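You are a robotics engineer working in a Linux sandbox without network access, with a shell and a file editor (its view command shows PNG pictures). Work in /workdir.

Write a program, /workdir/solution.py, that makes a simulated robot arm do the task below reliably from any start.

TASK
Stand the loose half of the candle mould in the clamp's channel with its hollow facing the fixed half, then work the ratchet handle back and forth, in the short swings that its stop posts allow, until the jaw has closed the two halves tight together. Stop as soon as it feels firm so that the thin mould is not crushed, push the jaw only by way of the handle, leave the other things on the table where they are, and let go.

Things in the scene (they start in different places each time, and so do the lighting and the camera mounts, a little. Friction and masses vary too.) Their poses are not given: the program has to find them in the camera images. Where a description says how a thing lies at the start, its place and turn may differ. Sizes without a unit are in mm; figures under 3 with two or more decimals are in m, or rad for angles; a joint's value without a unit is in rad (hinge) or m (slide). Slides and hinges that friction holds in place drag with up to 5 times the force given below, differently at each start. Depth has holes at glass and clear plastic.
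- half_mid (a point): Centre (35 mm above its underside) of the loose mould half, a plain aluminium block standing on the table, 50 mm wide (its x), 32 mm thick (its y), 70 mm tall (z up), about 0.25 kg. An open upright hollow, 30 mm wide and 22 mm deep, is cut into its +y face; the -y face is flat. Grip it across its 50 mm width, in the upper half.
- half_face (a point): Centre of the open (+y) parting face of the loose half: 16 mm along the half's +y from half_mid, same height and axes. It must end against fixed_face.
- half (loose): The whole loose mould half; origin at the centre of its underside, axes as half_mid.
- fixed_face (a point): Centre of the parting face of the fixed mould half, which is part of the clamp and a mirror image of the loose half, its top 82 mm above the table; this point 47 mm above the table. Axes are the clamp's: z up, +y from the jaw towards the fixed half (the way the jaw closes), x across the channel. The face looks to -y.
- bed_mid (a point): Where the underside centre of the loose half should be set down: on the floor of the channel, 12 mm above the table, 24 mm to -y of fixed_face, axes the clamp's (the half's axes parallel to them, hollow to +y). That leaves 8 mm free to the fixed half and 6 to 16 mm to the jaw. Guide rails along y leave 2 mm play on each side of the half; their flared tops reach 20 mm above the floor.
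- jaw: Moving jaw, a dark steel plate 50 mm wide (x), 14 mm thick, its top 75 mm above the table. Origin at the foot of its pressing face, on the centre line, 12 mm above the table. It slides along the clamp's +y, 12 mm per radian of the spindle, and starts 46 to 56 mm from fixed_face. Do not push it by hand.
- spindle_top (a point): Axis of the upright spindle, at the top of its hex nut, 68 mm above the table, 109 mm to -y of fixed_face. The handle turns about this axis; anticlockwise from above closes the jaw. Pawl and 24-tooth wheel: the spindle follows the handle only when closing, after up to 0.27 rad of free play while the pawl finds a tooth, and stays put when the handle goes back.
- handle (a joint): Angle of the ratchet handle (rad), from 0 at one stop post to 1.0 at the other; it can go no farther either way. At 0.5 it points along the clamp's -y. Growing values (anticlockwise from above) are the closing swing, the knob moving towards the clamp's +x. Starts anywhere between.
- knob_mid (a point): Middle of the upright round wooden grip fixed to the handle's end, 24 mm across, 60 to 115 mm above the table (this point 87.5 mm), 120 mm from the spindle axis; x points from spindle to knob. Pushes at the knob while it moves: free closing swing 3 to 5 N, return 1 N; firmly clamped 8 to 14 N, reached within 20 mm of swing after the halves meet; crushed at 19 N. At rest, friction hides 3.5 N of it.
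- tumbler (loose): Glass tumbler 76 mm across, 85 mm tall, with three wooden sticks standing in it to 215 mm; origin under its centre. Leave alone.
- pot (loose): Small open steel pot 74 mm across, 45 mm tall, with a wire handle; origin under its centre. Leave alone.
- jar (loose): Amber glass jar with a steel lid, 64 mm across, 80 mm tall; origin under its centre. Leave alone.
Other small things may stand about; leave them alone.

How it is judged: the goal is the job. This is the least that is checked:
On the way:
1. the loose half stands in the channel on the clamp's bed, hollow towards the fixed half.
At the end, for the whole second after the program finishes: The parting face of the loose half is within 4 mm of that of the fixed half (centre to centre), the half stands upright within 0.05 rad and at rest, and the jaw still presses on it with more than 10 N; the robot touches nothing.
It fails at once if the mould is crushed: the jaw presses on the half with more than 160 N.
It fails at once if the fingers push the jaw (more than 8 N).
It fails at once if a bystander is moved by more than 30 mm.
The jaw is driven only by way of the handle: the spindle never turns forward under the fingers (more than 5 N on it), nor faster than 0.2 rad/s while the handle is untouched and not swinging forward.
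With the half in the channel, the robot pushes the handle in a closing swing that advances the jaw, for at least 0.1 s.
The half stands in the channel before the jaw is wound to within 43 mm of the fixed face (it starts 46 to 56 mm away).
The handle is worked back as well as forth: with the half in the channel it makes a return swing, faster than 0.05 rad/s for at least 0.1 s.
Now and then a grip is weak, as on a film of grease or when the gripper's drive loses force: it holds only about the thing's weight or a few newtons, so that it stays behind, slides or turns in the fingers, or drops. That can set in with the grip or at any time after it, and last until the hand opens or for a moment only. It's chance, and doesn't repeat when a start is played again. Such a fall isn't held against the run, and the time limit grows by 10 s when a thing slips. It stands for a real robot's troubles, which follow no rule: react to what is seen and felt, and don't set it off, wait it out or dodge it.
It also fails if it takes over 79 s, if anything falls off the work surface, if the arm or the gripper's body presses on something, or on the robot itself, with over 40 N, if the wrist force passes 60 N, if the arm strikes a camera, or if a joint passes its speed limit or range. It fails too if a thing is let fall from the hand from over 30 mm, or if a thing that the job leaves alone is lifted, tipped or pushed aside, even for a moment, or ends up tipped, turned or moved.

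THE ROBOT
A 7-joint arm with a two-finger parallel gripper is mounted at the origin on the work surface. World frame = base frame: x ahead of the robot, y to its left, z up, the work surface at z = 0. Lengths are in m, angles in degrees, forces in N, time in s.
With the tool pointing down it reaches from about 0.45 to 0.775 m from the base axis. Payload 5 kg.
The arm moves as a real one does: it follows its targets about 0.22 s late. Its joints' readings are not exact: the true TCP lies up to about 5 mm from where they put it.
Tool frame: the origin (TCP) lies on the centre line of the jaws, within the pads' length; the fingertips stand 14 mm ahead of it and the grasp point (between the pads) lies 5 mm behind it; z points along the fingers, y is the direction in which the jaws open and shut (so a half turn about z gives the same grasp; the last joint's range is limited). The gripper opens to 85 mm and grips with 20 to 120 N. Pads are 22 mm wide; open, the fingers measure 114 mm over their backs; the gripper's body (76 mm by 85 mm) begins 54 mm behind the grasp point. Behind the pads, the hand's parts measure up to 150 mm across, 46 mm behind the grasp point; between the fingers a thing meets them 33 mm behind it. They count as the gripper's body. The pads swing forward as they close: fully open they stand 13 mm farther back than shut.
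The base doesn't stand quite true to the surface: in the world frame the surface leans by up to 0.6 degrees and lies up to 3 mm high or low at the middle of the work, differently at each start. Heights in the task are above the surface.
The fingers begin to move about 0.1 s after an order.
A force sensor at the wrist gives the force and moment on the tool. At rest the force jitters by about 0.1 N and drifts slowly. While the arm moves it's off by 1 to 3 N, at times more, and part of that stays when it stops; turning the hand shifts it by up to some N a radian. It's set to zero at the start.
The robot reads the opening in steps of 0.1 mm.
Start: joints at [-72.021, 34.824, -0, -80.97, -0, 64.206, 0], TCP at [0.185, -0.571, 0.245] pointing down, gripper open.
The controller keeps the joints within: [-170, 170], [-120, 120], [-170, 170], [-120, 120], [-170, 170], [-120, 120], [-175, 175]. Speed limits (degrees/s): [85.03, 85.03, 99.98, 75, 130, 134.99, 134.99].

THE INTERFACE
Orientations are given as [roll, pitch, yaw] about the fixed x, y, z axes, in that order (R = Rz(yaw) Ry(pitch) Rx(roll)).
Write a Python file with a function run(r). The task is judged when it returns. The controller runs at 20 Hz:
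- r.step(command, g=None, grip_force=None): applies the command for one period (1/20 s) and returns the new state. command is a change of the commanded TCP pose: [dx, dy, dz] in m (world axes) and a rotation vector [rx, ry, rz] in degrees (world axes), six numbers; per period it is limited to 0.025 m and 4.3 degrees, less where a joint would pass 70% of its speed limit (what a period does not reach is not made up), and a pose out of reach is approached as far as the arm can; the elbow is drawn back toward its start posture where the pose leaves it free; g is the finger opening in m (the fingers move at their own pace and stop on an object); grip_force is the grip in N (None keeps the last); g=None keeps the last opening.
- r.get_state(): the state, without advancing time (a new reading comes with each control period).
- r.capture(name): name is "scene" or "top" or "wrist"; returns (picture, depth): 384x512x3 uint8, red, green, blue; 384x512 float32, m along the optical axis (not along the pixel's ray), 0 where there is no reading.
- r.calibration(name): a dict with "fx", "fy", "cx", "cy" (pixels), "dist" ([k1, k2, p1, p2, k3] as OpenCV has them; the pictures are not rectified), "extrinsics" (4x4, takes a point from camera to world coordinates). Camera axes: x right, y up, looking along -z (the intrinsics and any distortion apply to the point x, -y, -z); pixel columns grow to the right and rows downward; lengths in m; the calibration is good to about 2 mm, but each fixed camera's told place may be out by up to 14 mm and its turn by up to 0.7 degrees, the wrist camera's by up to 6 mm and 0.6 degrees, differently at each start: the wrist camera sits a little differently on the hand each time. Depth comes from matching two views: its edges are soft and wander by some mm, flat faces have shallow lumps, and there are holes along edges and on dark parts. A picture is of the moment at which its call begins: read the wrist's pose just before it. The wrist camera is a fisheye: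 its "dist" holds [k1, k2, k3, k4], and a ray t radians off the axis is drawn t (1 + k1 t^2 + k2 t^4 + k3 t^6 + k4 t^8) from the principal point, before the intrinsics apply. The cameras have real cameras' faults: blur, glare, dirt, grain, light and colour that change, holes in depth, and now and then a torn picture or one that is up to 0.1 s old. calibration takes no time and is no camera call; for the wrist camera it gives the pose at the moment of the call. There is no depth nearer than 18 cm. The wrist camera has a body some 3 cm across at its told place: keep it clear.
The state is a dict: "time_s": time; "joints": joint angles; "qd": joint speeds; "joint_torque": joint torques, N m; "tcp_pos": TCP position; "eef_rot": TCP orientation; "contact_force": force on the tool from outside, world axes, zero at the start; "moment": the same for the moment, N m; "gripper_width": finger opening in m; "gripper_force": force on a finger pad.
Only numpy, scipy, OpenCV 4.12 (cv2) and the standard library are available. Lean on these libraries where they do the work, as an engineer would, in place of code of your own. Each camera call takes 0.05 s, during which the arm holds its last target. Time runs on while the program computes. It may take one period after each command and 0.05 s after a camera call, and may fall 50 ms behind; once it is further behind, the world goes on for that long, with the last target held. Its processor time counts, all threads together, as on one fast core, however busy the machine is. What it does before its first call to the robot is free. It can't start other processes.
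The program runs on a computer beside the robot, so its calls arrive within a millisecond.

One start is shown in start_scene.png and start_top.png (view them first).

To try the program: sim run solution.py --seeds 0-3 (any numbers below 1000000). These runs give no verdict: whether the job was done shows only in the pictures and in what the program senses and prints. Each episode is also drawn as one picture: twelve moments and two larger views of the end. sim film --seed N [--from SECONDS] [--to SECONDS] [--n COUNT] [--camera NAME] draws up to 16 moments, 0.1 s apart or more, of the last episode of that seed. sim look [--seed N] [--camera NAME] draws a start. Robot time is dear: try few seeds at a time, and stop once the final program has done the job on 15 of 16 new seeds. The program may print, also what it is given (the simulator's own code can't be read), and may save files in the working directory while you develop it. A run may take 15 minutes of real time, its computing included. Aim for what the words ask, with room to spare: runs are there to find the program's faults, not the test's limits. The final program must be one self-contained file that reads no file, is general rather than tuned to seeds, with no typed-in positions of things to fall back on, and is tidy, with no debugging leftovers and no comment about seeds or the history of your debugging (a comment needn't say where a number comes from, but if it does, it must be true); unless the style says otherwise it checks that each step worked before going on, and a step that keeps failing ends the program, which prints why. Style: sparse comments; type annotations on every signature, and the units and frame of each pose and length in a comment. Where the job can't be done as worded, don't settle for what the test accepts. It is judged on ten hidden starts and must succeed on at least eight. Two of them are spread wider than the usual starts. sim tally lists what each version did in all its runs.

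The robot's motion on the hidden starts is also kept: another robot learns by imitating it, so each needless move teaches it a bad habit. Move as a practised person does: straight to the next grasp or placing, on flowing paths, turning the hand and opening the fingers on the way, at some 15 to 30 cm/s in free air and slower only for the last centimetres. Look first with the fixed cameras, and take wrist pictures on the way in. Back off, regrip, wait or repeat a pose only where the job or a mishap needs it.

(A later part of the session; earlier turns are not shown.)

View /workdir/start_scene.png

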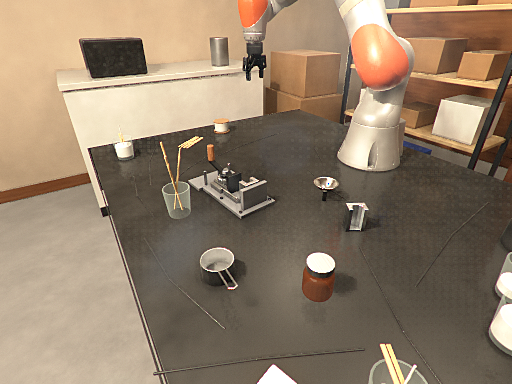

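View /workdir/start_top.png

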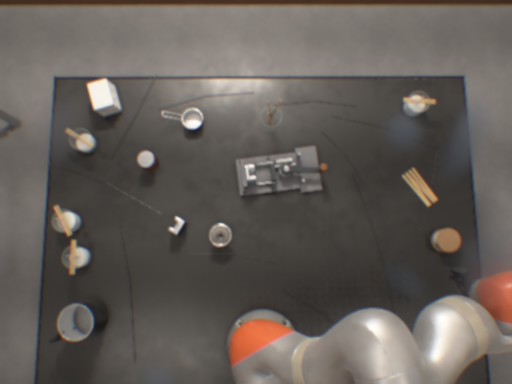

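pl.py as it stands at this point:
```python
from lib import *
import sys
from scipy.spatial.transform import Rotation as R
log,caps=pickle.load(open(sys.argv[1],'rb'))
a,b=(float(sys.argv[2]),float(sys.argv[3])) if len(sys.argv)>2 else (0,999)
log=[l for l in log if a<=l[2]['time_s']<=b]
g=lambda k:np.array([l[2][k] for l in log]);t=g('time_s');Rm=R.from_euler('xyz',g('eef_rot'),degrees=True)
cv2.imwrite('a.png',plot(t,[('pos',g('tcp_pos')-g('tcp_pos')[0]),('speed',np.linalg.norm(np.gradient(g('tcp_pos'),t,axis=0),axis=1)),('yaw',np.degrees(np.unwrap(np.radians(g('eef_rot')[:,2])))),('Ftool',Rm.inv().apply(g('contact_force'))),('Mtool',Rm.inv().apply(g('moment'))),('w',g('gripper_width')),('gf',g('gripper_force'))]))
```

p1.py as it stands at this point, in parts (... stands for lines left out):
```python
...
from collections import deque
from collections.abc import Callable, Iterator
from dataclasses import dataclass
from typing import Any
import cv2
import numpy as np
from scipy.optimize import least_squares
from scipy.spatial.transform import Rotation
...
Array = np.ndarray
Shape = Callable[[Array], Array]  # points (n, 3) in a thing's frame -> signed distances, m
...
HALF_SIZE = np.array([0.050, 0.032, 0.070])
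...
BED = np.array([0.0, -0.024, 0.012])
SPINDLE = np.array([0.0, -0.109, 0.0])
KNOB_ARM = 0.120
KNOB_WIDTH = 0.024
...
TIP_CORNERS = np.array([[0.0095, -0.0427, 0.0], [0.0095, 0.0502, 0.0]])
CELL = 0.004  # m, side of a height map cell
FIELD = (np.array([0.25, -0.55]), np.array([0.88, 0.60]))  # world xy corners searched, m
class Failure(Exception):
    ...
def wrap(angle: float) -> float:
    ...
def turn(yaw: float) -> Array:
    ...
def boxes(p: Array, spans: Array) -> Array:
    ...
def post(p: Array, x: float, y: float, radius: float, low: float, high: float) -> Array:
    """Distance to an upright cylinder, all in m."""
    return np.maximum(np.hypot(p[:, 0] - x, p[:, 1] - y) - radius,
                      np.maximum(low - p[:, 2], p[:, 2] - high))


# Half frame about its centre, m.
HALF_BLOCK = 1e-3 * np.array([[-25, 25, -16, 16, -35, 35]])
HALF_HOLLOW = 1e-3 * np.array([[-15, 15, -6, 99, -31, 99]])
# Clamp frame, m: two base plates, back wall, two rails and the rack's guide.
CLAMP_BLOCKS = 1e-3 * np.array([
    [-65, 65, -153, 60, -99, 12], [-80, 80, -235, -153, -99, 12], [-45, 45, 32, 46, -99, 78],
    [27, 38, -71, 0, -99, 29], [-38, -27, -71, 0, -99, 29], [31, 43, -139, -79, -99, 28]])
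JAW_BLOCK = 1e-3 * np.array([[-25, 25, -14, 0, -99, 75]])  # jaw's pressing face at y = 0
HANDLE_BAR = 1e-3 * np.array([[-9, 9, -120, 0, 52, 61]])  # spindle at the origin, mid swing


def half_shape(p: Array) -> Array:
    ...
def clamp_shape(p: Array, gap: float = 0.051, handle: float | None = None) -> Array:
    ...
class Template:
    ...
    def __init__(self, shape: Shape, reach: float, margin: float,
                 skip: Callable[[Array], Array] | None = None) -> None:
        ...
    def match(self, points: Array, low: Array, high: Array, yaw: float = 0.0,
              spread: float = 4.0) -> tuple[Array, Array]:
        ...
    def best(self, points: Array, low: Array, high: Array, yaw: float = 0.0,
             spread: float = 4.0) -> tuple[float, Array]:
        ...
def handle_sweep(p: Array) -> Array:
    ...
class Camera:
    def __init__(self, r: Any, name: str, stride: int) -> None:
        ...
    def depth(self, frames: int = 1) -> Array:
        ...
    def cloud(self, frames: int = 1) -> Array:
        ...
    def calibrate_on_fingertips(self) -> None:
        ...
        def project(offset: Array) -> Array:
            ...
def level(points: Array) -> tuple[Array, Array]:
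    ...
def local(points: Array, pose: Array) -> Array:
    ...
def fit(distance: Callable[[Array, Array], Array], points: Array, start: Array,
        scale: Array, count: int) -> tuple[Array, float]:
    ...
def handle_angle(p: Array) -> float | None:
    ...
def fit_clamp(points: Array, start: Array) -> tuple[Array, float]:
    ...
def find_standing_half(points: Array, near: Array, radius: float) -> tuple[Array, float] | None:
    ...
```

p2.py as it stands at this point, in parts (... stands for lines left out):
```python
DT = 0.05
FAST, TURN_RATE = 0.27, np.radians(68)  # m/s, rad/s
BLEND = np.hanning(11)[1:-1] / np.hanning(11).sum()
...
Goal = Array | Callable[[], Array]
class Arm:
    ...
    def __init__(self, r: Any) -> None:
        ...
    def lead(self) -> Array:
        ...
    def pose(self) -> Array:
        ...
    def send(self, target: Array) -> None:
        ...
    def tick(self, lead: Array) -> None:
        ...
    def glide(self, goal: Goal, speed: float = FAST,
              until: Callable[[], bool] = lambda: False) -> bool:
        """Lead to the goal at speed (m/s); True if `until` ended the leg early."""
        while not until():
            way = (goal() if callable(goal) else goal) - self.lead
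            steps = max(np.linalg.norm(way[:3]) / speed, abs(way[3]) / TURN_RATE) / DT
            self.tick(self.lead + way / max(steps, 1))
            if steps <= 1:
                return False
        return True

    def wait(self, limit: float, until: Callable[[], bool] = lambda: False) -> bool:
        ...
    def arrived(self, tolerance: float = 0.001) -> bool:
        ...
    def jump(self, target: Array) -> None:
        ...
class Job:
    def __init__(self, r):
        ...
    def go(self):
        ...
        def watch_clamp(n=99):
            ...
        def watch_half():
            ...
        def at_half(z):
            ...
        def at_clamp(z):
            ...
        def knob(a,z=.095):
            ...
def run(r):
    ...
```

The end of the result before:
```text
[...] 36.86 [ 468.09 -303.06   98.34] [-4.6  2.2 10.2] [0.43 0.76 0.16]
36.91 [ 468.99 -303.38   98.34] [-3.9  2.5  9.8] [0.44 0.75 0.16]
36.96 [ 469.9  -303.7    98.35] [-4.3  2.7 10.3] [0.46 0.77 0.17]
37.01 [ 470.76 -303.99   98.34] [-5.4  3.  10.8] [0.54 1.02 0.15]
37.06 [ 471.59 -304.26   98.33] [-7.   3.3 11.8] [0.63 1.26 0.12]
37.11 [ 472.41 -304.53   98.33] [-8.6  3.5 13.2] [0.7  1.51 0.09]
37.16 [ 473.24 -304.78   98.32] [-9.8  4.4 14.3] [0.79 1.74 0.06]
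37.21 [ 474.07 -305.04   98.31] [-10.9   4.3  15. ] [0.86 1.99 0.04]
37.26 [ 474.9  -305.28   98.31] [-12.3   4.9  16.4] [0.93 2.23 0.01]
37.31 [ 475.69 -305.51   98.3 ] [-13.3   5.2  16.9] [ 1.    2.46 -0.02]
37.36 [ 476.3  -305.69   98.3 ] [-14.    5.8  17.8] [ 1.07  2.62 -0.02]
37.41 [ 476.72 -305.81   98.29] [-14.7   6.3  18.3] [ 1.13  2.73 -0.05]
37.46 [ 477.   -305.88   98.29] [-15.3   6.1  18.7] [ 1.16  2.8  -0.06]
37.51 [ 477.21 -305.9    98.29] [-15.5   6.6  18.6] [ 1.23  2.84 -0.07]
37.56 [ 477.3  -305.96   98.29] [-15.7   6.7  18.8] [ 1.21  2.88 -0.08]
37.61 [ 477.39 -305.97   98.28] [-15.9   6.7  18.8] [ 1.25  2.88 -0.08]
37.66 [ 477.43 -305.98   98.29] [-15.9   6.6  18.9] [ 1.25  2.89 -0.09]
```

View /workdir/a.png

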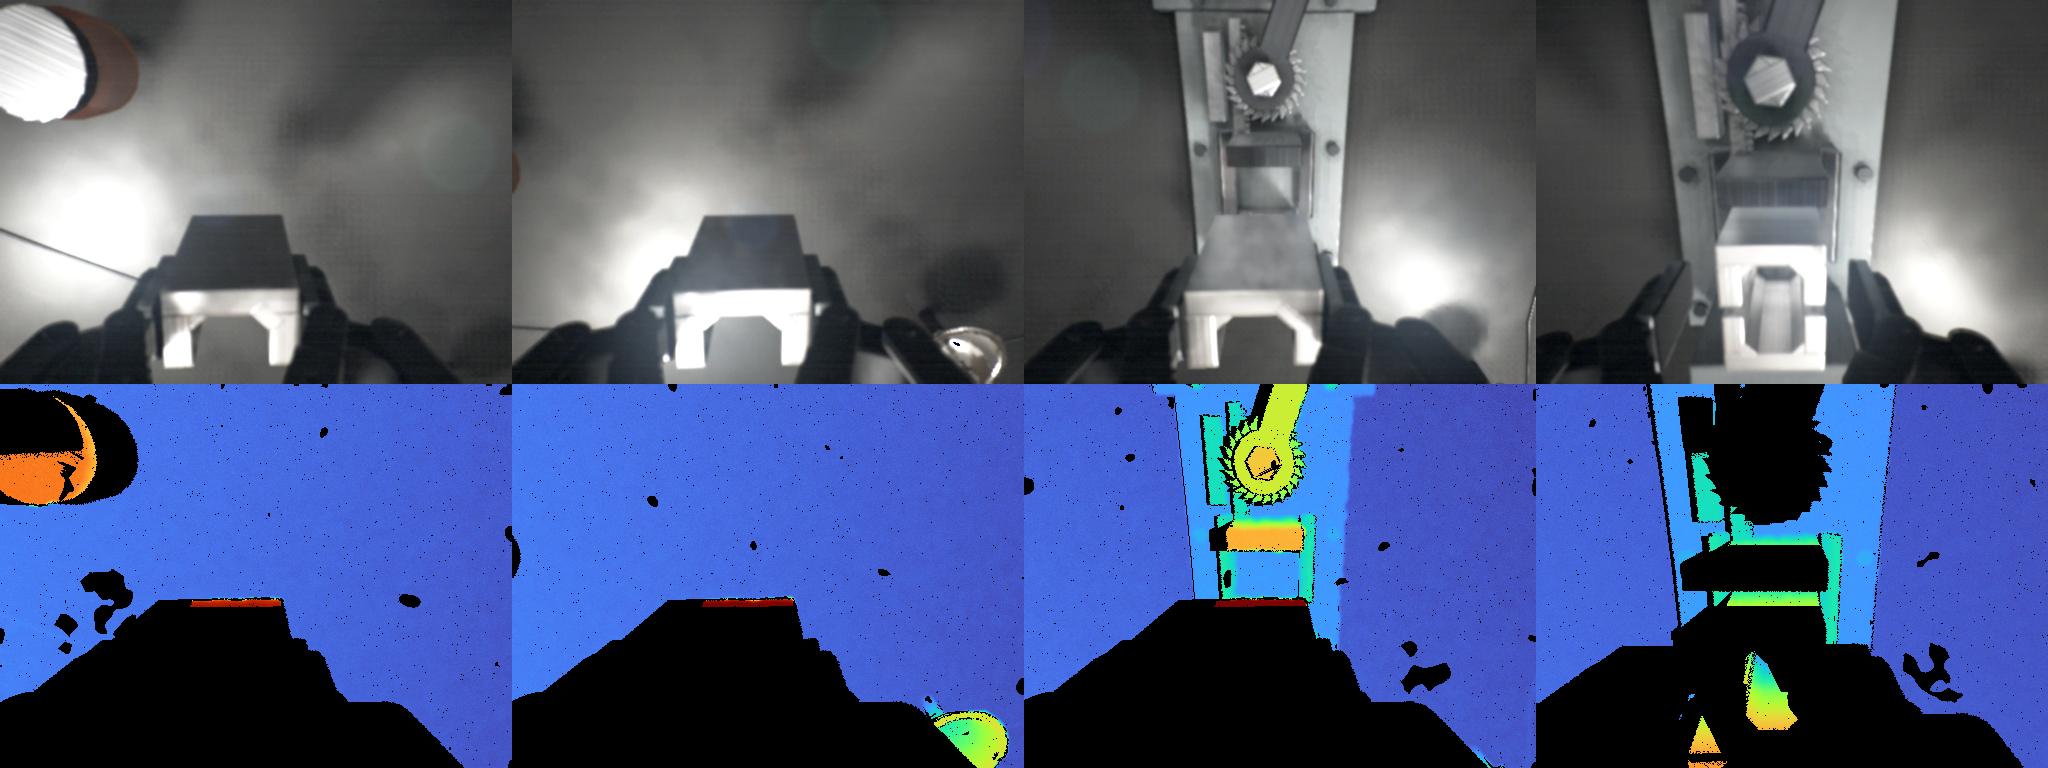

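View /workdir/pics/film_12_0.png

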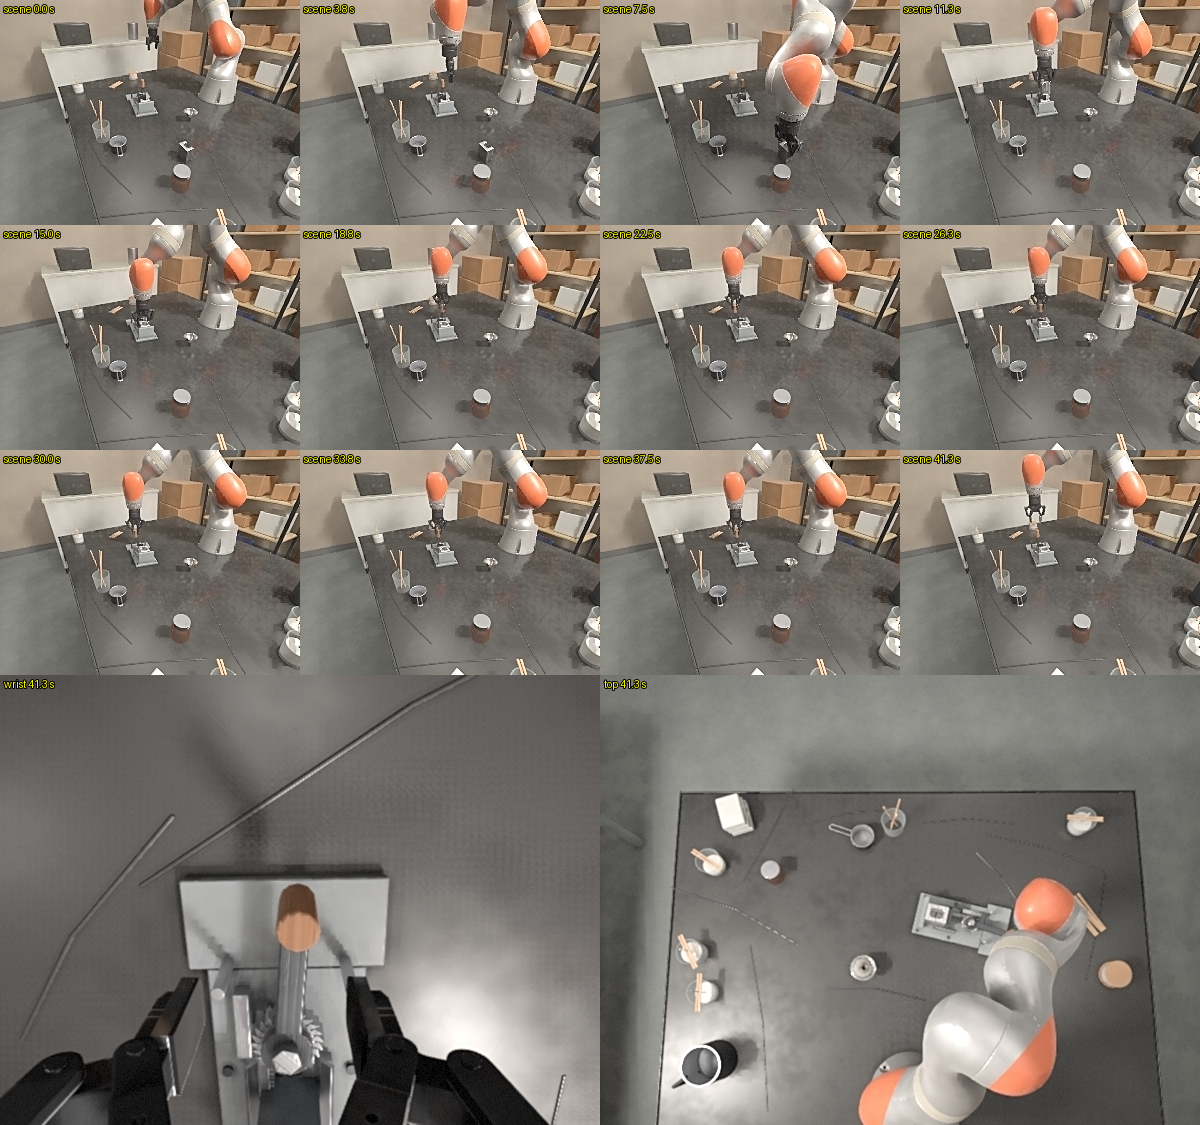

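```bash
cd /workdir; python3 - <<'E'
s=open('p1.py').read()
s=s.replace("[-80, 80, -235, -153, -99, 12]","[-80, 80, -240, -153, -99, 12]")
open('p1.py','w').write(s)
E
cat > p2.py <<'E'


def handle_points(p: Array) -> int:
    return 0


# ---------------------------------------------------------------- motion

DT = 0.05
FAST = 0.28  # m/s
TURN_RATE = np.radians(66)  # rad/s
BLEND = np.hanning(11)[1:-1] / np.hanning(11).sum()
# Weights of the latest commands, newest first, in where the arm is.
LAG = np.array([0, 0.06, 0.2, 0.22, 0.18, 0.12, 0.08, 0.05, 0.03, 0.02, 0.02, 0.02])

# A hand pose is the TCP's world x, y, z (m), then the yaw of the tool's x and the pitch (rad);
# at zero pitch the fingers point down.
Goal = Array | Callable[[], Array]
Test = Callable[[], bool]


def attitude(pose: Array) -> Rotation:
    return Rotation.from_euler("xyz", [np.pi, pose[4], pose[3]])


def never() -> bool:
    return False


class Arm:
    """Moves a lead pose along straight legs and commands its moving average, so that
    successive legs blend. A watcher, if set, does a slice of camera work in each period."""

    def __init__(self, r: Any) -> None:
        self.r = r
        self.state = r.get_state()
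        start = np.append(self.state["tcp_pos"], np.radians(self.state["eef_rot"][:0:-1]))
        self.sent = np.tile(start, (len(LAG), 1))
        self.trail = deque([start] * len(BLEND), maxlen=len(BLEND))
        self.opening, self.grip = 0.085, 40.0  # m, N
        self.watcher: Iterator[None] = iter(())

    @property
    def lead(self) -> Array:
        return self.trail[-1]

    @property
    def pose(self) -> Array:
        _, pitch, yaw = np.radians(self.state["eef_rot"])
        return np.r_[self.state["tcp_pos"], self.sent[0, 3] + wrap(yaw - self.sent[0, 3]), pitch]

    @property
    def force(self) -> Array:
        return self.state["contact_force"]

    @property
    def width(self) -> float:
        return self.state["gripper_width"]

    def send(self, target: Array) -> None:
        last, before = self.sent[0], self.state["time_s"]
        step = target - last
        step /= max(1, np.linalg.norm(step[:3]) / 0.02, np.linalg.norm(step[3:]) / np.radians(4))
        spin = (attitude(last + step) * attitude(last).inv()).as_rotvec(degrees=True)
        self.state = self.r.step([*step[:3], *spin], self.opening, self.grip)
        held = max(round((self.state["time_s"] - before) / DT) - 1, 0)
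        self.sent = np.vstack([last + step, *[last] * held, self.sent])[:len(LAG)]
        # The controller drops what a period cannot reach: take such a loss into account.
        if np.linalg.norm(self.force) < 8:
            miss = self.pose - LAG @ self.sent
            slack = 0.2 * np.ptp(self.sent, axis=0) + [0.001, 0.001, 0.001, 0.01, 0.01]
            self.sent += 0.5 * (miss - np.clip(miss, -slack, slack))

    def tick(self, lead: Array) -> None:
        self.trail.append(lead)
        self.send(BLEND @ np.array(self.trail))
        next(self.watcher, None)

    def jump(self, target: Array) -> None:
        """Command a pose without blending."""
        self.trail.extend([target] * len(BLEND))
        self.send(target)

    def glide(self, goal: Goal, speed: float = FAST, until: Test = never) -> bool:
        """Lead to the goal at speed (m/s); True if `until` ended the leg early."""
        while not until():
            way = (goal() if callable(goal) else goal) - self.lead
            steps = max(np.linalg.norm(way[:3]) / speed, np.linalg.norm(way[3:]) / TURN_RATE) / DT
            self.tick(self.lead + way / max(steps, 1))
            if steps <= 1:
                return False
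        return True

    def wait(self, limit: float, until: Test = never) -> bool:
        for _ in range(round(limit / DT)):
            if until():
                return True
            self.tick(self.lead)
        return until()

    def arrive(self) -> None:
        def there() -> bool:
            off = self.pose - self.lead
            return np.linalg.norm(off[:3]) < 0.003 and np.linalg.norm(off[3:]) < 0.03

        if not self.wait(2.0, there):
            raise Failure(f"the hand does not reach {self.lead.round(3)}")

    def rise(self, z: float, speed: float = 0.2, until: Test = never) -> bool:
        return self.glide(np.r_[self.lead[:2], z, self.lead[3:]], speed, until)

    def release(self, opening: float) -> None:
        self.opening = opening
        if not self.wait(1.5, lambda: self.width > opening - 0.006):
            raise Failure("the fingers do not open")


# ---------------------------------------------------------------- the job

GRIP_POINT = np.array([0.0, -0.003, 0.052])  # TCP over the centre of mass, from the underside, m
CARRY_HEIGHT = 0.162  # TCP above the table, m
LOOK_HEIGHT = 0.215
KNOB_HEIGHT = 0.097
SWING = (0.065, 0.935)  # handle angles that keep clear of the stop posts, rad
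TOOTH = 2 * np.pi / 24
JAW_PITCH = 0.012  # m/rad
KNOB_PLAY = 0.002  # m; the knob is held loosely, since a tight grip binds and masks its force
FIRM = 7.0  # N at the knob above the free closing swing
KNOB_STIFFNESS = 1700.0  # N/m at the knob once the halves have met


class Mishap(Exception):
    """A step went wrong in a way that another try may mend."""


@dataclass
class Sighting:
    values: Array  # world x, y, yaw, then whatever else was measured
    table: float  # world z of the table under the thing, m
    range: float  # level distance from the TCP, m


def table_height(sightings: list[Sighting]) -> float:
    """World z, m, from the nearest views, which the camera's tilt error affects least."""
    return float(np.median([s.table for s in sorted(sightings, key=lambda s: s.range)[:3]]))


class Job:
    def __init__(self, r: Any) -> None:
        self.clamp_template = Template(clamp_shape, 0.26, 0.012, handle_sweep)
        self.half_template = Template(lambda p: half_shape(p - [0, 0, 0.035]), 0.052, 0.018)
        self.arm = Arm(r)
        self.wrist, self.top = Camera(r, "wrist", 2), Camera(r, "top", 1)
        self.scene = Camera(r, "scene", 1)
        self.clamp = np.zeros(3)  # world x, y, yaw of the clamp frame
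        self.half = np.zeros(3)  # world x, y, yaw of the half
        self.gap, self.handle = 0.051, 0.5  # m, rad
        self.clamp_table = self.half_table = 0.0  # world z, m
        self.clamp_views: list[Sighting] = []
        self.half_views: list[Sighting] = []
        self.grip_yaw = self.bed_yaw = 0.0  # hand yaws, rad
        self.edges: list[Array] = []  # held half's lower edge, tool x and z, m
        self.seated: list[bool] = []

    def say(self, text: str) -> None:
        print(f"{self.arm.state['time_s']:5.1f} s  {text}")

    # ---- looking

    def survey(self) -> list[Array]:
        """Find the clamp, and return the likely world x, y, yaw of the half, best first."""
        top, scene = level(self.top.cloud(2))[0], level(self.scene.cloud())[0]
        mismatch, self.clamp = self.clamp_template.best(top, *FIELD)
        if mismatch > 0.5:
            raise Mishap("the top camera shows no clamp")
        cost, yaws = self.half_template.match(top, *FIELD)
        scene = scene[scene[:, 2] > 0.02]
        ranked = []
        for _ in range(8):
            i, j = np.unravel_index(cost.argmin(), cost.shape)
            xy = FIELD[0] + CELL * np.array([i, j])
            heights = scene[np.linalg.norm(scene[:, :2] - xy, axis=1) < 0.045, 2]
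            tall = np.percentile(heights, 90) if len(heights) > 10 else 0.0
            if not self.on_clamp(xy) and 0.38 < np.linalg.norm(xy) < 0.80:
                ranked.append((cost[i, j] + min(abs(tall - 0.068) / 0.03, 0.6), *xy, yaws[i, j]))
            cost[max(i - 10, 0):i + 11, max(j - 10, 0):j + 11] = 9
        print(np.array(sorted(ranked))[:2].round(3), self.clamp)  #DBG
        return [np.array(entry[1:]) for entry in sorted(ranked)]

    def on_clamp(self, xy: Array) -> bool:
        x, y, _ = local(np.append(xy, 0), self.clamp)
        return abs(x) < 0.075 and -0.25 < y < 0.065

    def sighting(self, values: Array, plane: Array, tcp: Array) -> Sighting:
        return Sighting(values, plane @ [*values[:2], 1], float(np.linalg.norm(tcp[:2] - values[:2])))

    def watch_clamp(self) -> Iterator[None]:
        while True:
            tcp = self.arm.pose
            x, y, _ = local(tcp[:3], self.clamp)
            if np.hypot(x, y + 0.1) < 0.16:
                points, plane = level(self.wrist.cloud())
                mismatch, start = self.clamp_template.best(
                    points, self.clamp[:2] - 0.044, self.clamp[:2] + 0.044, self.clamp[2], 0.2)
                yield
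                handle = handle_angle(local(points, start))
                if mismatch < 0.55 and handle is not None:
                    values, quality = fit_clamp(points, np.r_[start, self.gap, handle])
                    print('clamp', tcp[:3].round(3), round(mismatch, 2), values * 1e3, round(quality, 2), plane @ [*values[:2], 1])  #DBG
                    if quality > 0.8:
                        self.clamp_views.append(self.sighting(values, plane, tcp))
                        *pose, self.gap, self.handle = np.median(
                            [s.values for s in self.clamp_views], axis=0)
                        self.clamp, self.clamp_table = np.array(pose), table_height(self.clamp_views)
                yield
            yield

    def watch_half(self) -> Iterator[None]:
        while True:
            tcp = self.arm.pose
            if np.linalg.norm(tcp[:2] - self.half[:2]) < 0.12 and tcp[2] > self.clamp_table + 0.13:
                points, plane = level(self.wrist.cloud())
                found = find_standing_half(points, self.half[:2], 0.06)
                print('half', tcp[:3].round(3), found, plane @ [*self.half[:2], 1])  #DBG
                if found and found[1] > 0.85:
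                    self.half_views.append(self.sighting(found[0], plane, tcp))
                    poses = np.array([s.values for s in self.half_views[-5:]])
                    apart = np.abs(wrap(poses[:, None, 2] - poses[:, 2]))
                    yaw = poses[apart.sum(axis=0).argmin(), 2]
                    poses[:, 2] = yaw + wrap(poses[:, 2] - yaw)
                    self.half, self.half_table = np.median(poses, axis=0), table_height(self.half_views)
                yield
            yield

    def watch_load(self) -> Iterator[None]:
        """Follow the held half's lower edge, the only part of it far enough off to have depth."""
        while True:
            tcp = self.arm.pose
            if tcp[2] > self.half_table + GRIP_POINT[2] + 0.02:
                p = attitude(tcp).inv().apply(self.wrist.cloud() - tcp[:3])
                clear = tcp[2] - self.half_table - 0.012
                if self.on_clamp(tcp[:2]):
                    clear -= 0.078
                p = p[(np.abs(p[:, 1]) < 0.027) & (np.abs(p[:, 0]) < 0.045) & (p[:, 2] < min(clear, 0.09))]
                if len(p) > 15:
                    z = np.percentile(p[:, 2], 85)
                    self.edges.append(np.array([np.median(p[p[:, 2] > z - 0.006, 0]), z]))
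                print('edge', self.arm.state['time_s'], len(p), self.edges[-1:], self.arm.width, self.arm.state['gripper_force'], self.arm.force)  #DBG
            yield from [None] * 4

    def watch_bed(self) -> Iterator[None]:
        while len(self.seated) < 3 and not any(self.seated):
            if self.arm.pose[2] > self.clamp_table + 0.122:
                p = local(level(self.wrist.cloud())[0], self.clamp) - [0, 0, BED[2] + 0.035]
                p = p[(np.abs(p[:, 0]) < 0.035) & (p[:, 1] > 0.003 - self.gap) & (p[:, 1] < -0.003) & (p[:, 2] > -0.005)]
                if np.sum(np.abs(p[:, 2] - 0.035) < 0.004) > 40:
                    pose, quality = fit(lambda q, x: half_shape(local(q, x)), p, np.array([0, BED[1], 0]), np.array([1e-3, 1e-3, 3e-2]), 800)
                    print('bed', len(p), pose, quality)  #DBG
                    self.seated.append(quality > 0.75 and abs(pose[0]) < 0.006 and abs(pose[2]) < 0.2)
                else:
                    print('bed', len(p))  #DBG
                    self.seated.append(False)
            yield

    # ---- hand poses

    def choose_yaws(self) -> None:
        """Of the two ways to grip the half, take the one with the least turning in j7's range."""
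        options = []
        for grip in self.half[2] + np.pi / 2 + np.pi * np.arange(-3, 3):
            for bed in grip + wrap(self.clamp[2] - self.half[2]) + 2 * np.pi * np.arange(-1, 2):
                if (abs(grip - np.arctan2(self.half[1], self.half[0])) < 2.65
                        and abs(bed - np.arctan2(self.clamp[1], self.clamp[0])) < 2.4):
                    options.append((0.5 * abs(grip - self.arm.lead[3]) + abs(bed - grip), grip))
        self.grip_yaw = min(options)[1]

    def at_half(self, height: float) -> Array:
        xy = self.half[:2] + (turn(self.half[2]) @ GRIP_POINT)[:2]
        yaw = self.grip_yaw + wrap(2 * (self.half[2] + np.pi / 2 - self.grip_yaw)) / 2
        return np.r_[xy, self.half_table + height, yaw, 0]

    def at_clamp(self, point: Array, swing: float = 0.0) -> Array:
        """point: clamp frame, m; swing: the hand's turn from its yaw at the bed, rad."""
        xyz = turn(self.clamp[2]) @ point + [*self.clamp[:2], self.clamp_table]
        return np.r_[xyz, self.bed_yaw + swing, 0]

    def at_knob(self, angle: float, height: float = KNOB_HEIGHT) -> Array:
        return self.at_clamp(SPINDLE + turn(angle - 0.5) @ [0, -KNOB_ARM, height], angle - 0.5)

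    # ---- moving the half

    def pass_clamp(self) -> None:
        """Head for the half by way of the clamp, measuring the clamp in passing."""
        arm = self.arm
        over = self.at_clamp(np.array([0, -0.06, 0]))[:2]
        first, second = (np.linalg.norm(over - xy[:2]) for xy in (arm.lead, self.half))
        yaw = arm.lead[3] + (self.grip_yaw - arm.lead[3]) * first / (first + second)
        arm.watcher = self.watch_clamp()
        arm.glide(np.r_[over, arm.lead[2], yaw, 0])
        arm.glide(self.at_half(LOOK_HEIGHT), until=lambda: local(arm.pose[:3], self.clamp)[1] > 0.0)
        if len(self.clamp_views) < 3:
            arm.glide(np.r_[over, LOOK_HEIGHT, self.clamp[2] - np.pi / 2, 0])
            if not arm.wait(3.0, lambda: len(self.clamp_views) >= 3):
                raise Failure("the wrist camera cannot make out the clamp")
        self.say(f"clamp at {self.clamp.round(3)}, gap {self.gap:.4f} m, handle {self.handle:.2f} rad")

    def pick(self) -> None:
        arm = self.arm
        self.half_views, self.half_table = [], self.clamp_table
        arm.watcher = self.watch_half()
        arm.glide(lambda: self.at_half(LOOK_HEIGHT))
        arm.glide(lambda: self.at_half(0.15), 0.2)
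        if not arm.wait(1.5, lambda: len(self.half_views) >= 3):
            raise Mishap("the wrist camera shows no standing half")
        arm.glide(lambda: self.at_half(0.10), 0.2)
        arm.opening = 0.076
        before = arm.force[2]
        if arm.glide(lambda: self.at_half(GRIP_POINT[2]), 0.12, lambda: arm.force[2] - before > 10):
            arm.jump(arm.pose + [0, 0, 0.005, 0, 0])
            raise Mishap("the fingers met something on the way down")
        arm.arrive()
        arm.opening, arm.grip = 0.0, 50.0
        arm.wait(0.7, lambda: arm.state["gripper_force"] > 20)
        if not self.holding():
            raise Mishap("the fingers did not close on the half")

    def holding(self) -> bool:
        return abs(self.arm.width - HALF_SIZE[0]) < 0.004

    def place(self) -> None:
        arm = self.arm
        bearing = np.arctan2(self.clamp[1], self.clamp[0])
        self.bed_yaw = bearing + wrap(arm.lead[3] + self.clamp[2] - self.half[2] - bearing)
        self.bed_yaw += wrap(2 * (self.clamp[2] + np.pi / 2 - self.bed_yaw)) / 2
        self.edges = []
        arm.watcher = self.watch_load()

        def lost() -> bool:
            return not self.holding()

        spot = BED + GRIP_POINT
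        spot[1] = GRIP_POINT[1] - (self.gap + 0.048) / 4
        if (arm.rise(self.half_table + CARRY_HEIGHT, 0.22, lost)
                or arm.glide(self.at_clamp(np.append(spot[:2], CARRY_HEIGHT)), FAST, lost)):
            raise Mishap("the half slipped out")
        arm.glide(self.at_clamp(np.append(spot[:2], 0.14)), 0.08)
        arm.watcher = iter(())
        before = arm.force.copy()

        def touching() -> bool:
            return arm.force[2] - before[2] > 3.5

        (arm.glide(self.at_clamp(spot + [0, 0, 0.022]), 0.12, touching)
         or arm.glide(self.at_clamp(spot + [0, 0, 0.003]), 0.06, touching)
         or arm.glide(self.at_clamp(spot - [0, 0, 0.006]), 0.007, touching)
         or arm.wait(0.4, touching))
        above = arm.pose[2] - self.at_clamp(spot)[2]
        self.say(f"set down {above:.4f} {arm.force - before}")
        if above > 0.008:
            arm.jump(arm.pose + [0, 0, 0.005, 0, 0])
            raise Failure("blocked")
        arm.opening = 0.072
        arm.jump(arm.pose + [0, 0, 0.0003, 0, 0])
        arm.release(0.072)

    # ---- working the handle

    def take_knob(self) -> None:
        arm = self.arm
        self.seated = []
        arm.watcher = self.watch_bed()
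        arm.rise(self.clamp_table + 0.165)
        self.handle = float(np.clip(self.handle, 0.01, 0.99))
        arm.glide(self.at_knob(self.handle, 0.155))
        if not any(self.seated):
            raise Mishap("the half does not stand in the channel")
        arm.opening = 0.05
        arm.glide(self.at_knob(self.handle), 0.14)
        arm.arrive()

    def swing_back(self) -> None:
        start, span = self.handle, self.handle - SWING[0]
        for share in np.linspace(0, 1, 4 + round(span / 1.0 / DT))[1:]:
            self.handle = start - span * (1 - np.cos(np.pi * share)) / 2
            self.arm.jump(self.at_knob(self.handle))
        self.arm.wait(0.15)

    def tighten(self) -> None:
        arm = self.arm
        zero = arm.force.copy()
        arm.opening, arm.grip = KNOB_WIDTH + KNOB_PLAY, 40.0
        arm.wait(0.6, lambda: arm.width < arm.opening + 0.003)
        to_meet = (self.gap - HALF_SIZE[1]) / JAW_PITCH  # spindle turn until the halves meet
        free: list[float] = []
        engaged = self.handle
        if self.handle > 0.6:
            self.swing_back()
            engaged = self.handle
        while to_meet > -0.8:
            rate, pushes = 0.0, deque([0.0] * 3, maxlen=3)
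            self.say(f"closing {to_meet:.2f} {engaged:.2f}")  #DBG
            while True:
                x, y, _ = local(arm.pose[:3], self.clamp) - SPINDLE
                angle = np.arctan2(x, -y) + 0.5
                pushes.append((zero - arm.force) @ turn(self.clamp[2] + angle - 0.5)[:, 0])
                clear = engaged + to_meet - 0.12  # up to here the halves cannot have met
                if engaged + 0.1 < angle < clear:
                    free.append(pushes[-1])
                firm = FIRM + (np.clip(np.percentile(free, 75), 2, 8) if len(free) > 5 else 4.0)
                if np.mean(pushes) > firm - 0.7:
                    self.say(f"firm at {np.mean(pushes):.1f} N, free {firm - FIRM:.1f}, past {angle - engaged - to_meet:.2f} at {angle:.2f}")
                    return
                if angle > SWING[1] - 0.015:
                    break
                room = max(min(clear, SWING[1]) - self.handle, 0)
                rate = min(rate + 4 * DT, 1.0, np.sqrt(6 * room))
                felt = angle + (firm - np.mean(list(pushes)[-2:])) / KNOB_STIFFNESS / KNOB_ARM
                self.handle = min(max(self.handle + rate * DT, min(felt, self.handle + 0.02)), SWING[1])
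                arm.jump(self.at_knob(self.handle))
            to_meet -= SWING[1] - engaged
            self.swing_back()
            engaged = SWING[1] - 3 * TOOTH
        raise Failure("never firm")

    def do(self) -> None:
        arm = self.arm
        self.wrist.calibrate_on_fingertips()
        print('off', self.wrist.offset)  #DBG
        self.half = self.survey()[0]
        self.choose_yaws()
        self.pass_clamp()
        self.pick()
        self.place()
        self.take_knob()
        self.tighten()
        arm.release(0.05)
        arm.rise(self.clamp_table + 0.17)
        arm.arrive()


def run(r: Any) -> None:
    try:
        Job(r).do()
    except (Failure, Mishap) as reason:
        print(f"stopped: {reason}")
E
rm d/log*; cat p1.py p2.py tail.py > dev.py; sim run dev.py --seeds 1-2; python3 pl.py $(ls d/log* | head -1)
```

View /workdir/a.png

```text
seed 1: ran (11.57 s, 0.28 s of it while the program computed)
  peaks (forces smoothed over 0.04 s; joint_speed as a share of its limit): {'wrist_N': 55.38, 'joint_speed': 0.46}
  printed:
    off [-0.0011  0.0034 -0.0059]
    [[ 0.197  0.382  0.394  0.175]
     [ 1.042  0.742  0.25  -0.873]] [0.434  0.11   0.1745]
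    clamp [ 0.374 -0.121  0.245] 0.2 [446.8296  89.7342 226.3281  48.9035 285.4889] 0.92 -0.003962152017319932
    clamp [ 0.393 -0.076  0.245] 0.21 [446.9353  90.0427 225.2427  49.5396 283.4554] 0.93 -0.00404392631023458
    clamp [ 0.409 -0.036  0.245] 0.2 [447.4913  90.2739 223.0687  48.9497 286.2092] 0.92 -0.004160418791219224
    clamp [0.425 0.003 0.245] 0.19 [447.2739  90.159  232.3742  48.6634 273.2045] 0.92 -0.004339415212606629
    clamp [0.437 0.038 0.245] 0.19 [447.4693  90.5037 224.5922  48.4726 304.462 ] 0.92 -0.004542014513618535
    clamp [0.439 0.073 0.243] 0.17 [447.4224  90.3445 227.4051  49.08   315.4371] 0.91 -0.0045607403025717955
      3.7 s  clamp at [0.447 0.09  0.226], gap 0.0489 m, handle 0.29 rad
    half [0.404 0.282 0.223] (array([0.4008, 0.3685, 0.2154]), 0.9936974789915967) -0.0036352927527143254
    half [0.397 0.319 0.219] (array([0.4004, 0.3684, 0.2223]), 0.9879275653923542) -0.0039667893565453255
    half [0.391 0.348 0.215] (array([0.401 , 0.3686, 0.2335]), 0.9770992366412213) -0.004139112671818186
    half [0.388 0.369 0.209] (array([0.4004, 0.3688, 0.2265]), 0.9882583170254403) -0.004290935877480938
    half [0.388 0.378 0.198] (array([0.4001, 0.3685, 0.2184]), 0.982078853046595) -0.004306503537390436
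    half [0.391 0.378 0.184] (array([0.4004, 0.3686, 0.2251]), 0.9899328859060402) -0.0042827135918577924
    half [0.395 0.374 0.167] (array([0.3993, 0.3682, 0.2503]), 0.9848901098901099) -0.004296025712158177
    half [0.399 0.369 0.151] (array([0.4002, 0.3683, 0.2243]), 0.988009592326139) -0.004310633834283695
    half [0.4   0.367 0.135] (array([0.3998, 0.3683, 0.2183]), 0.9859002169197397) -0.004278214961527102
    edge 7.5 97 [array([0.0066, 0.0641])] 0.049489 52.158129662275314 [-0.0034  0.0684 -2.5838]
    edge 7.75 89 [array([0.0116, 0.0549])] 0.049489 52.15077728033066 [-0.6197  1.2734 -1.4169]
    edge 8.0 92 [array([0.0103, 0.0561])] 0.049489 52.154651284217834 [-0.7111  1.9018 -2.389 ]
    edge 8.25 78 [array([0.0122, 0.0532])] 0.049489 52.156644612550735 [-1.0786  1.2582 -3.1784]
    edge 8.5 74 [array([0.0119, 0.0544])] 0.049489 52.15735673904419 [-0.0222  1.0564 -3.4833]
    edge 8.75 743 [array([0.0325, 0.0849])] 0.049489 52.157250344753265 [ 0.1599  1.0193 -3.0675]
    edge 9.0 86 [array([0.0124, 0.0557])] 0.049489 52.15588465332985 [-0.0753 -0.556  -3.2552]
     10.2 s  set down 0.0119 [-22.5094  -2.6433  42.3791]
    stopped: blocked
    d/log2207820.pkl
seed 2: ran (30.12 s, 0.32 s of it while the program computed)
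  peaks (forces smoothed over 0.04 s; joint_speed as a share of its limit): {'wrist_N': 19.57, 'joint_speed': 0.47}
  printed:
    off [-0.0027  0.0045  0.0038]
    [[ 0.191  0.43   0.19  -2.793]
     [ 1.178  0.762  0.234 -0.873]] [ 0.634   0.054  -0.1745]
    clamp [ 0.51  -0.153  0.245] 0.16 [ 623.4047   46.87   -212.8999   52.4374  517.2898] 0.91 -0.0008631617891136335
    clamp [ 0.54  -0.114  0.245] 0.16 [ 622.779    47.4034 -210.9555   52.4978  514.1153] 0.92 -0.0006909955105400911
    clamp [ 0.567 -0.08   0.245] 0.18 [ 622.7718   47.4821 -212.6025   52.5691  518.3854] 0.92 -0.0005037751695793336
    clamp [ 0.592 -0.046  0.245] 0.17 [ 622.4059   47.0149 -211.2261   51.9657  511.8001] 0.92 -0.00041469689581647047
    clamp [ 0.609 -0.017  0.245] 0.16 [ 621.8576   47.1451 -206.5576   52.0566  508.8412] 0.92 -0.00021118432479775933
    clamp [0.603 0.011 0.242] 0.17 [ 622.2167   47.3906 -209.7885   52.7583  517.7949] 0.91 -0.0002410943281421587
    clamp [0.579 0.04  0.238] 0.16 [ 621.9985   47.2428 -211.3172   52.7926  535.7306] 0.92 -0.0002662400280662308
      4.1 s  clamp at [ 0.622  0.047 -0.211], gap 0.0525 m, handle 0.52 rad
    half [0.508 0.114 0.227] None 0.0002408991437717104
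    half [0.482 0.141 0.223] (array([0.415 , 0.1871, 3.611 ]), 0.9633507853403142) 0.0003447192440585937
    half [0.461 0.162 0.219] (array([0.4137, 0.1869, 3.6375]), 0.9519572953736655) 0.0002196895441790715
    half [0.444 0.178 0.213] (array([0.4145, 0.1871, 3.6111]), 0.9390681003584229) 0.0002533157663009776
    half [0.433 0.187 0.201] (array([0.4138, 0.1865, 3.6055]), 0.9512987012987013) 0.00023664219658895238
    half [0.426 0.19  0.185] (array([0.4142, 0.1868, 3.6008]), 0.9523809523809523) 0.0003153498720309621
    half [0.42  0.191 0.168] (array([0.4137, 0.1868, 3.6062]), 0.9495586380832283) 0.00030271097936788896
    half [0.416 0.19  0.15 ] (array([0.4119, 0.1865, 3.6152]), 0.9614035087719298) -0.00851205777779166
    half [0.414 0.19  0.131] (array([0.4141, 0.1869, 3.614 ]), 0.9770687936191426) 0.00042323876370145585
    edge 7.4083 522 [array([0.0103, 0.0489])] 0.049368 52.073019593954086 [-0.0724 -0.7091 -3.0907]
    edge 7.6583 509 [array([0.01  , 0.0488])] 0.049368 52.05882489681244 [ 0.1917  0.1427 -2.0914]
    edge 7.9083 527 [array([0.0102, 0.0488])] 0.049368 51.97972074151039 [-1.226  -0.1192 -2.3483]
    edge 8.1583 520 [array([0.0101, 0.0488])] 0.049368 51.99202314019203 [-0.2393 -0.0315 -2.4686]
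    edge 8.4083 521 [array([0.0103, 0.0488])] 0.049368 51.99864909052849 [ 0.2812  0.3165 -2.947 ]
    edge 8.6583 516 [array([0.0103, 0.0488])] 0.049368 52.004119008779526 [ 0.1867  0.7387 -3.4032]
    edge 8.9083 515 [array([0.0103, 0.0488])] 0.049368 52.009077072143555 [-0.7564  0.3905 -2.7752]
    edge 9.1583 512 [array([0.0103, 0.0488])] 0.049368 52.01594531536102 [-0.1563 -0.1982 -3.546 ]
    edge 9.4083 491 [array([0.0102, 0.0488])] 0.049368 52.02142685651779 [-0.3639  1.0899 -2.4824]
    edge 9.6583 519 [array([0.0103, 0.0488])] 0.049368 52.02589139342308 [ 0.262   0.1591 -2.8757]
    edge 9.9083 524 [array([0.0104, 0.0489])] 0.049368 52.02730894088745 [-0.463  -0.1619 -2.9112]
    edge 10.1583 522 [array([0.0104, 0.0488])] 0.049368 52.02798306941986 [-0.6595  0.7549 -2.5909]
     11.9 s  set down 0.0011 [-2.5427 -0.0965 12.5228]
    bed 1168 [ 0.0005 -0.0257 -0.0037] 0.9713574097135741
     14.7 s  closing 1.71 0.52
     16.7 s  closing 1.29 0.15
     19.2 s  closing 0.51 0.15
     27.5 s  firm at 11.3 N, free 5.0, past 0.07 at 0.73
    d/log2207945.pkl
seed 1 drawn, picture: /workdir/pics/film_14_1.png
seed 2 drawn, picture: /workdir/pics/film_14_2.png
2 run
```

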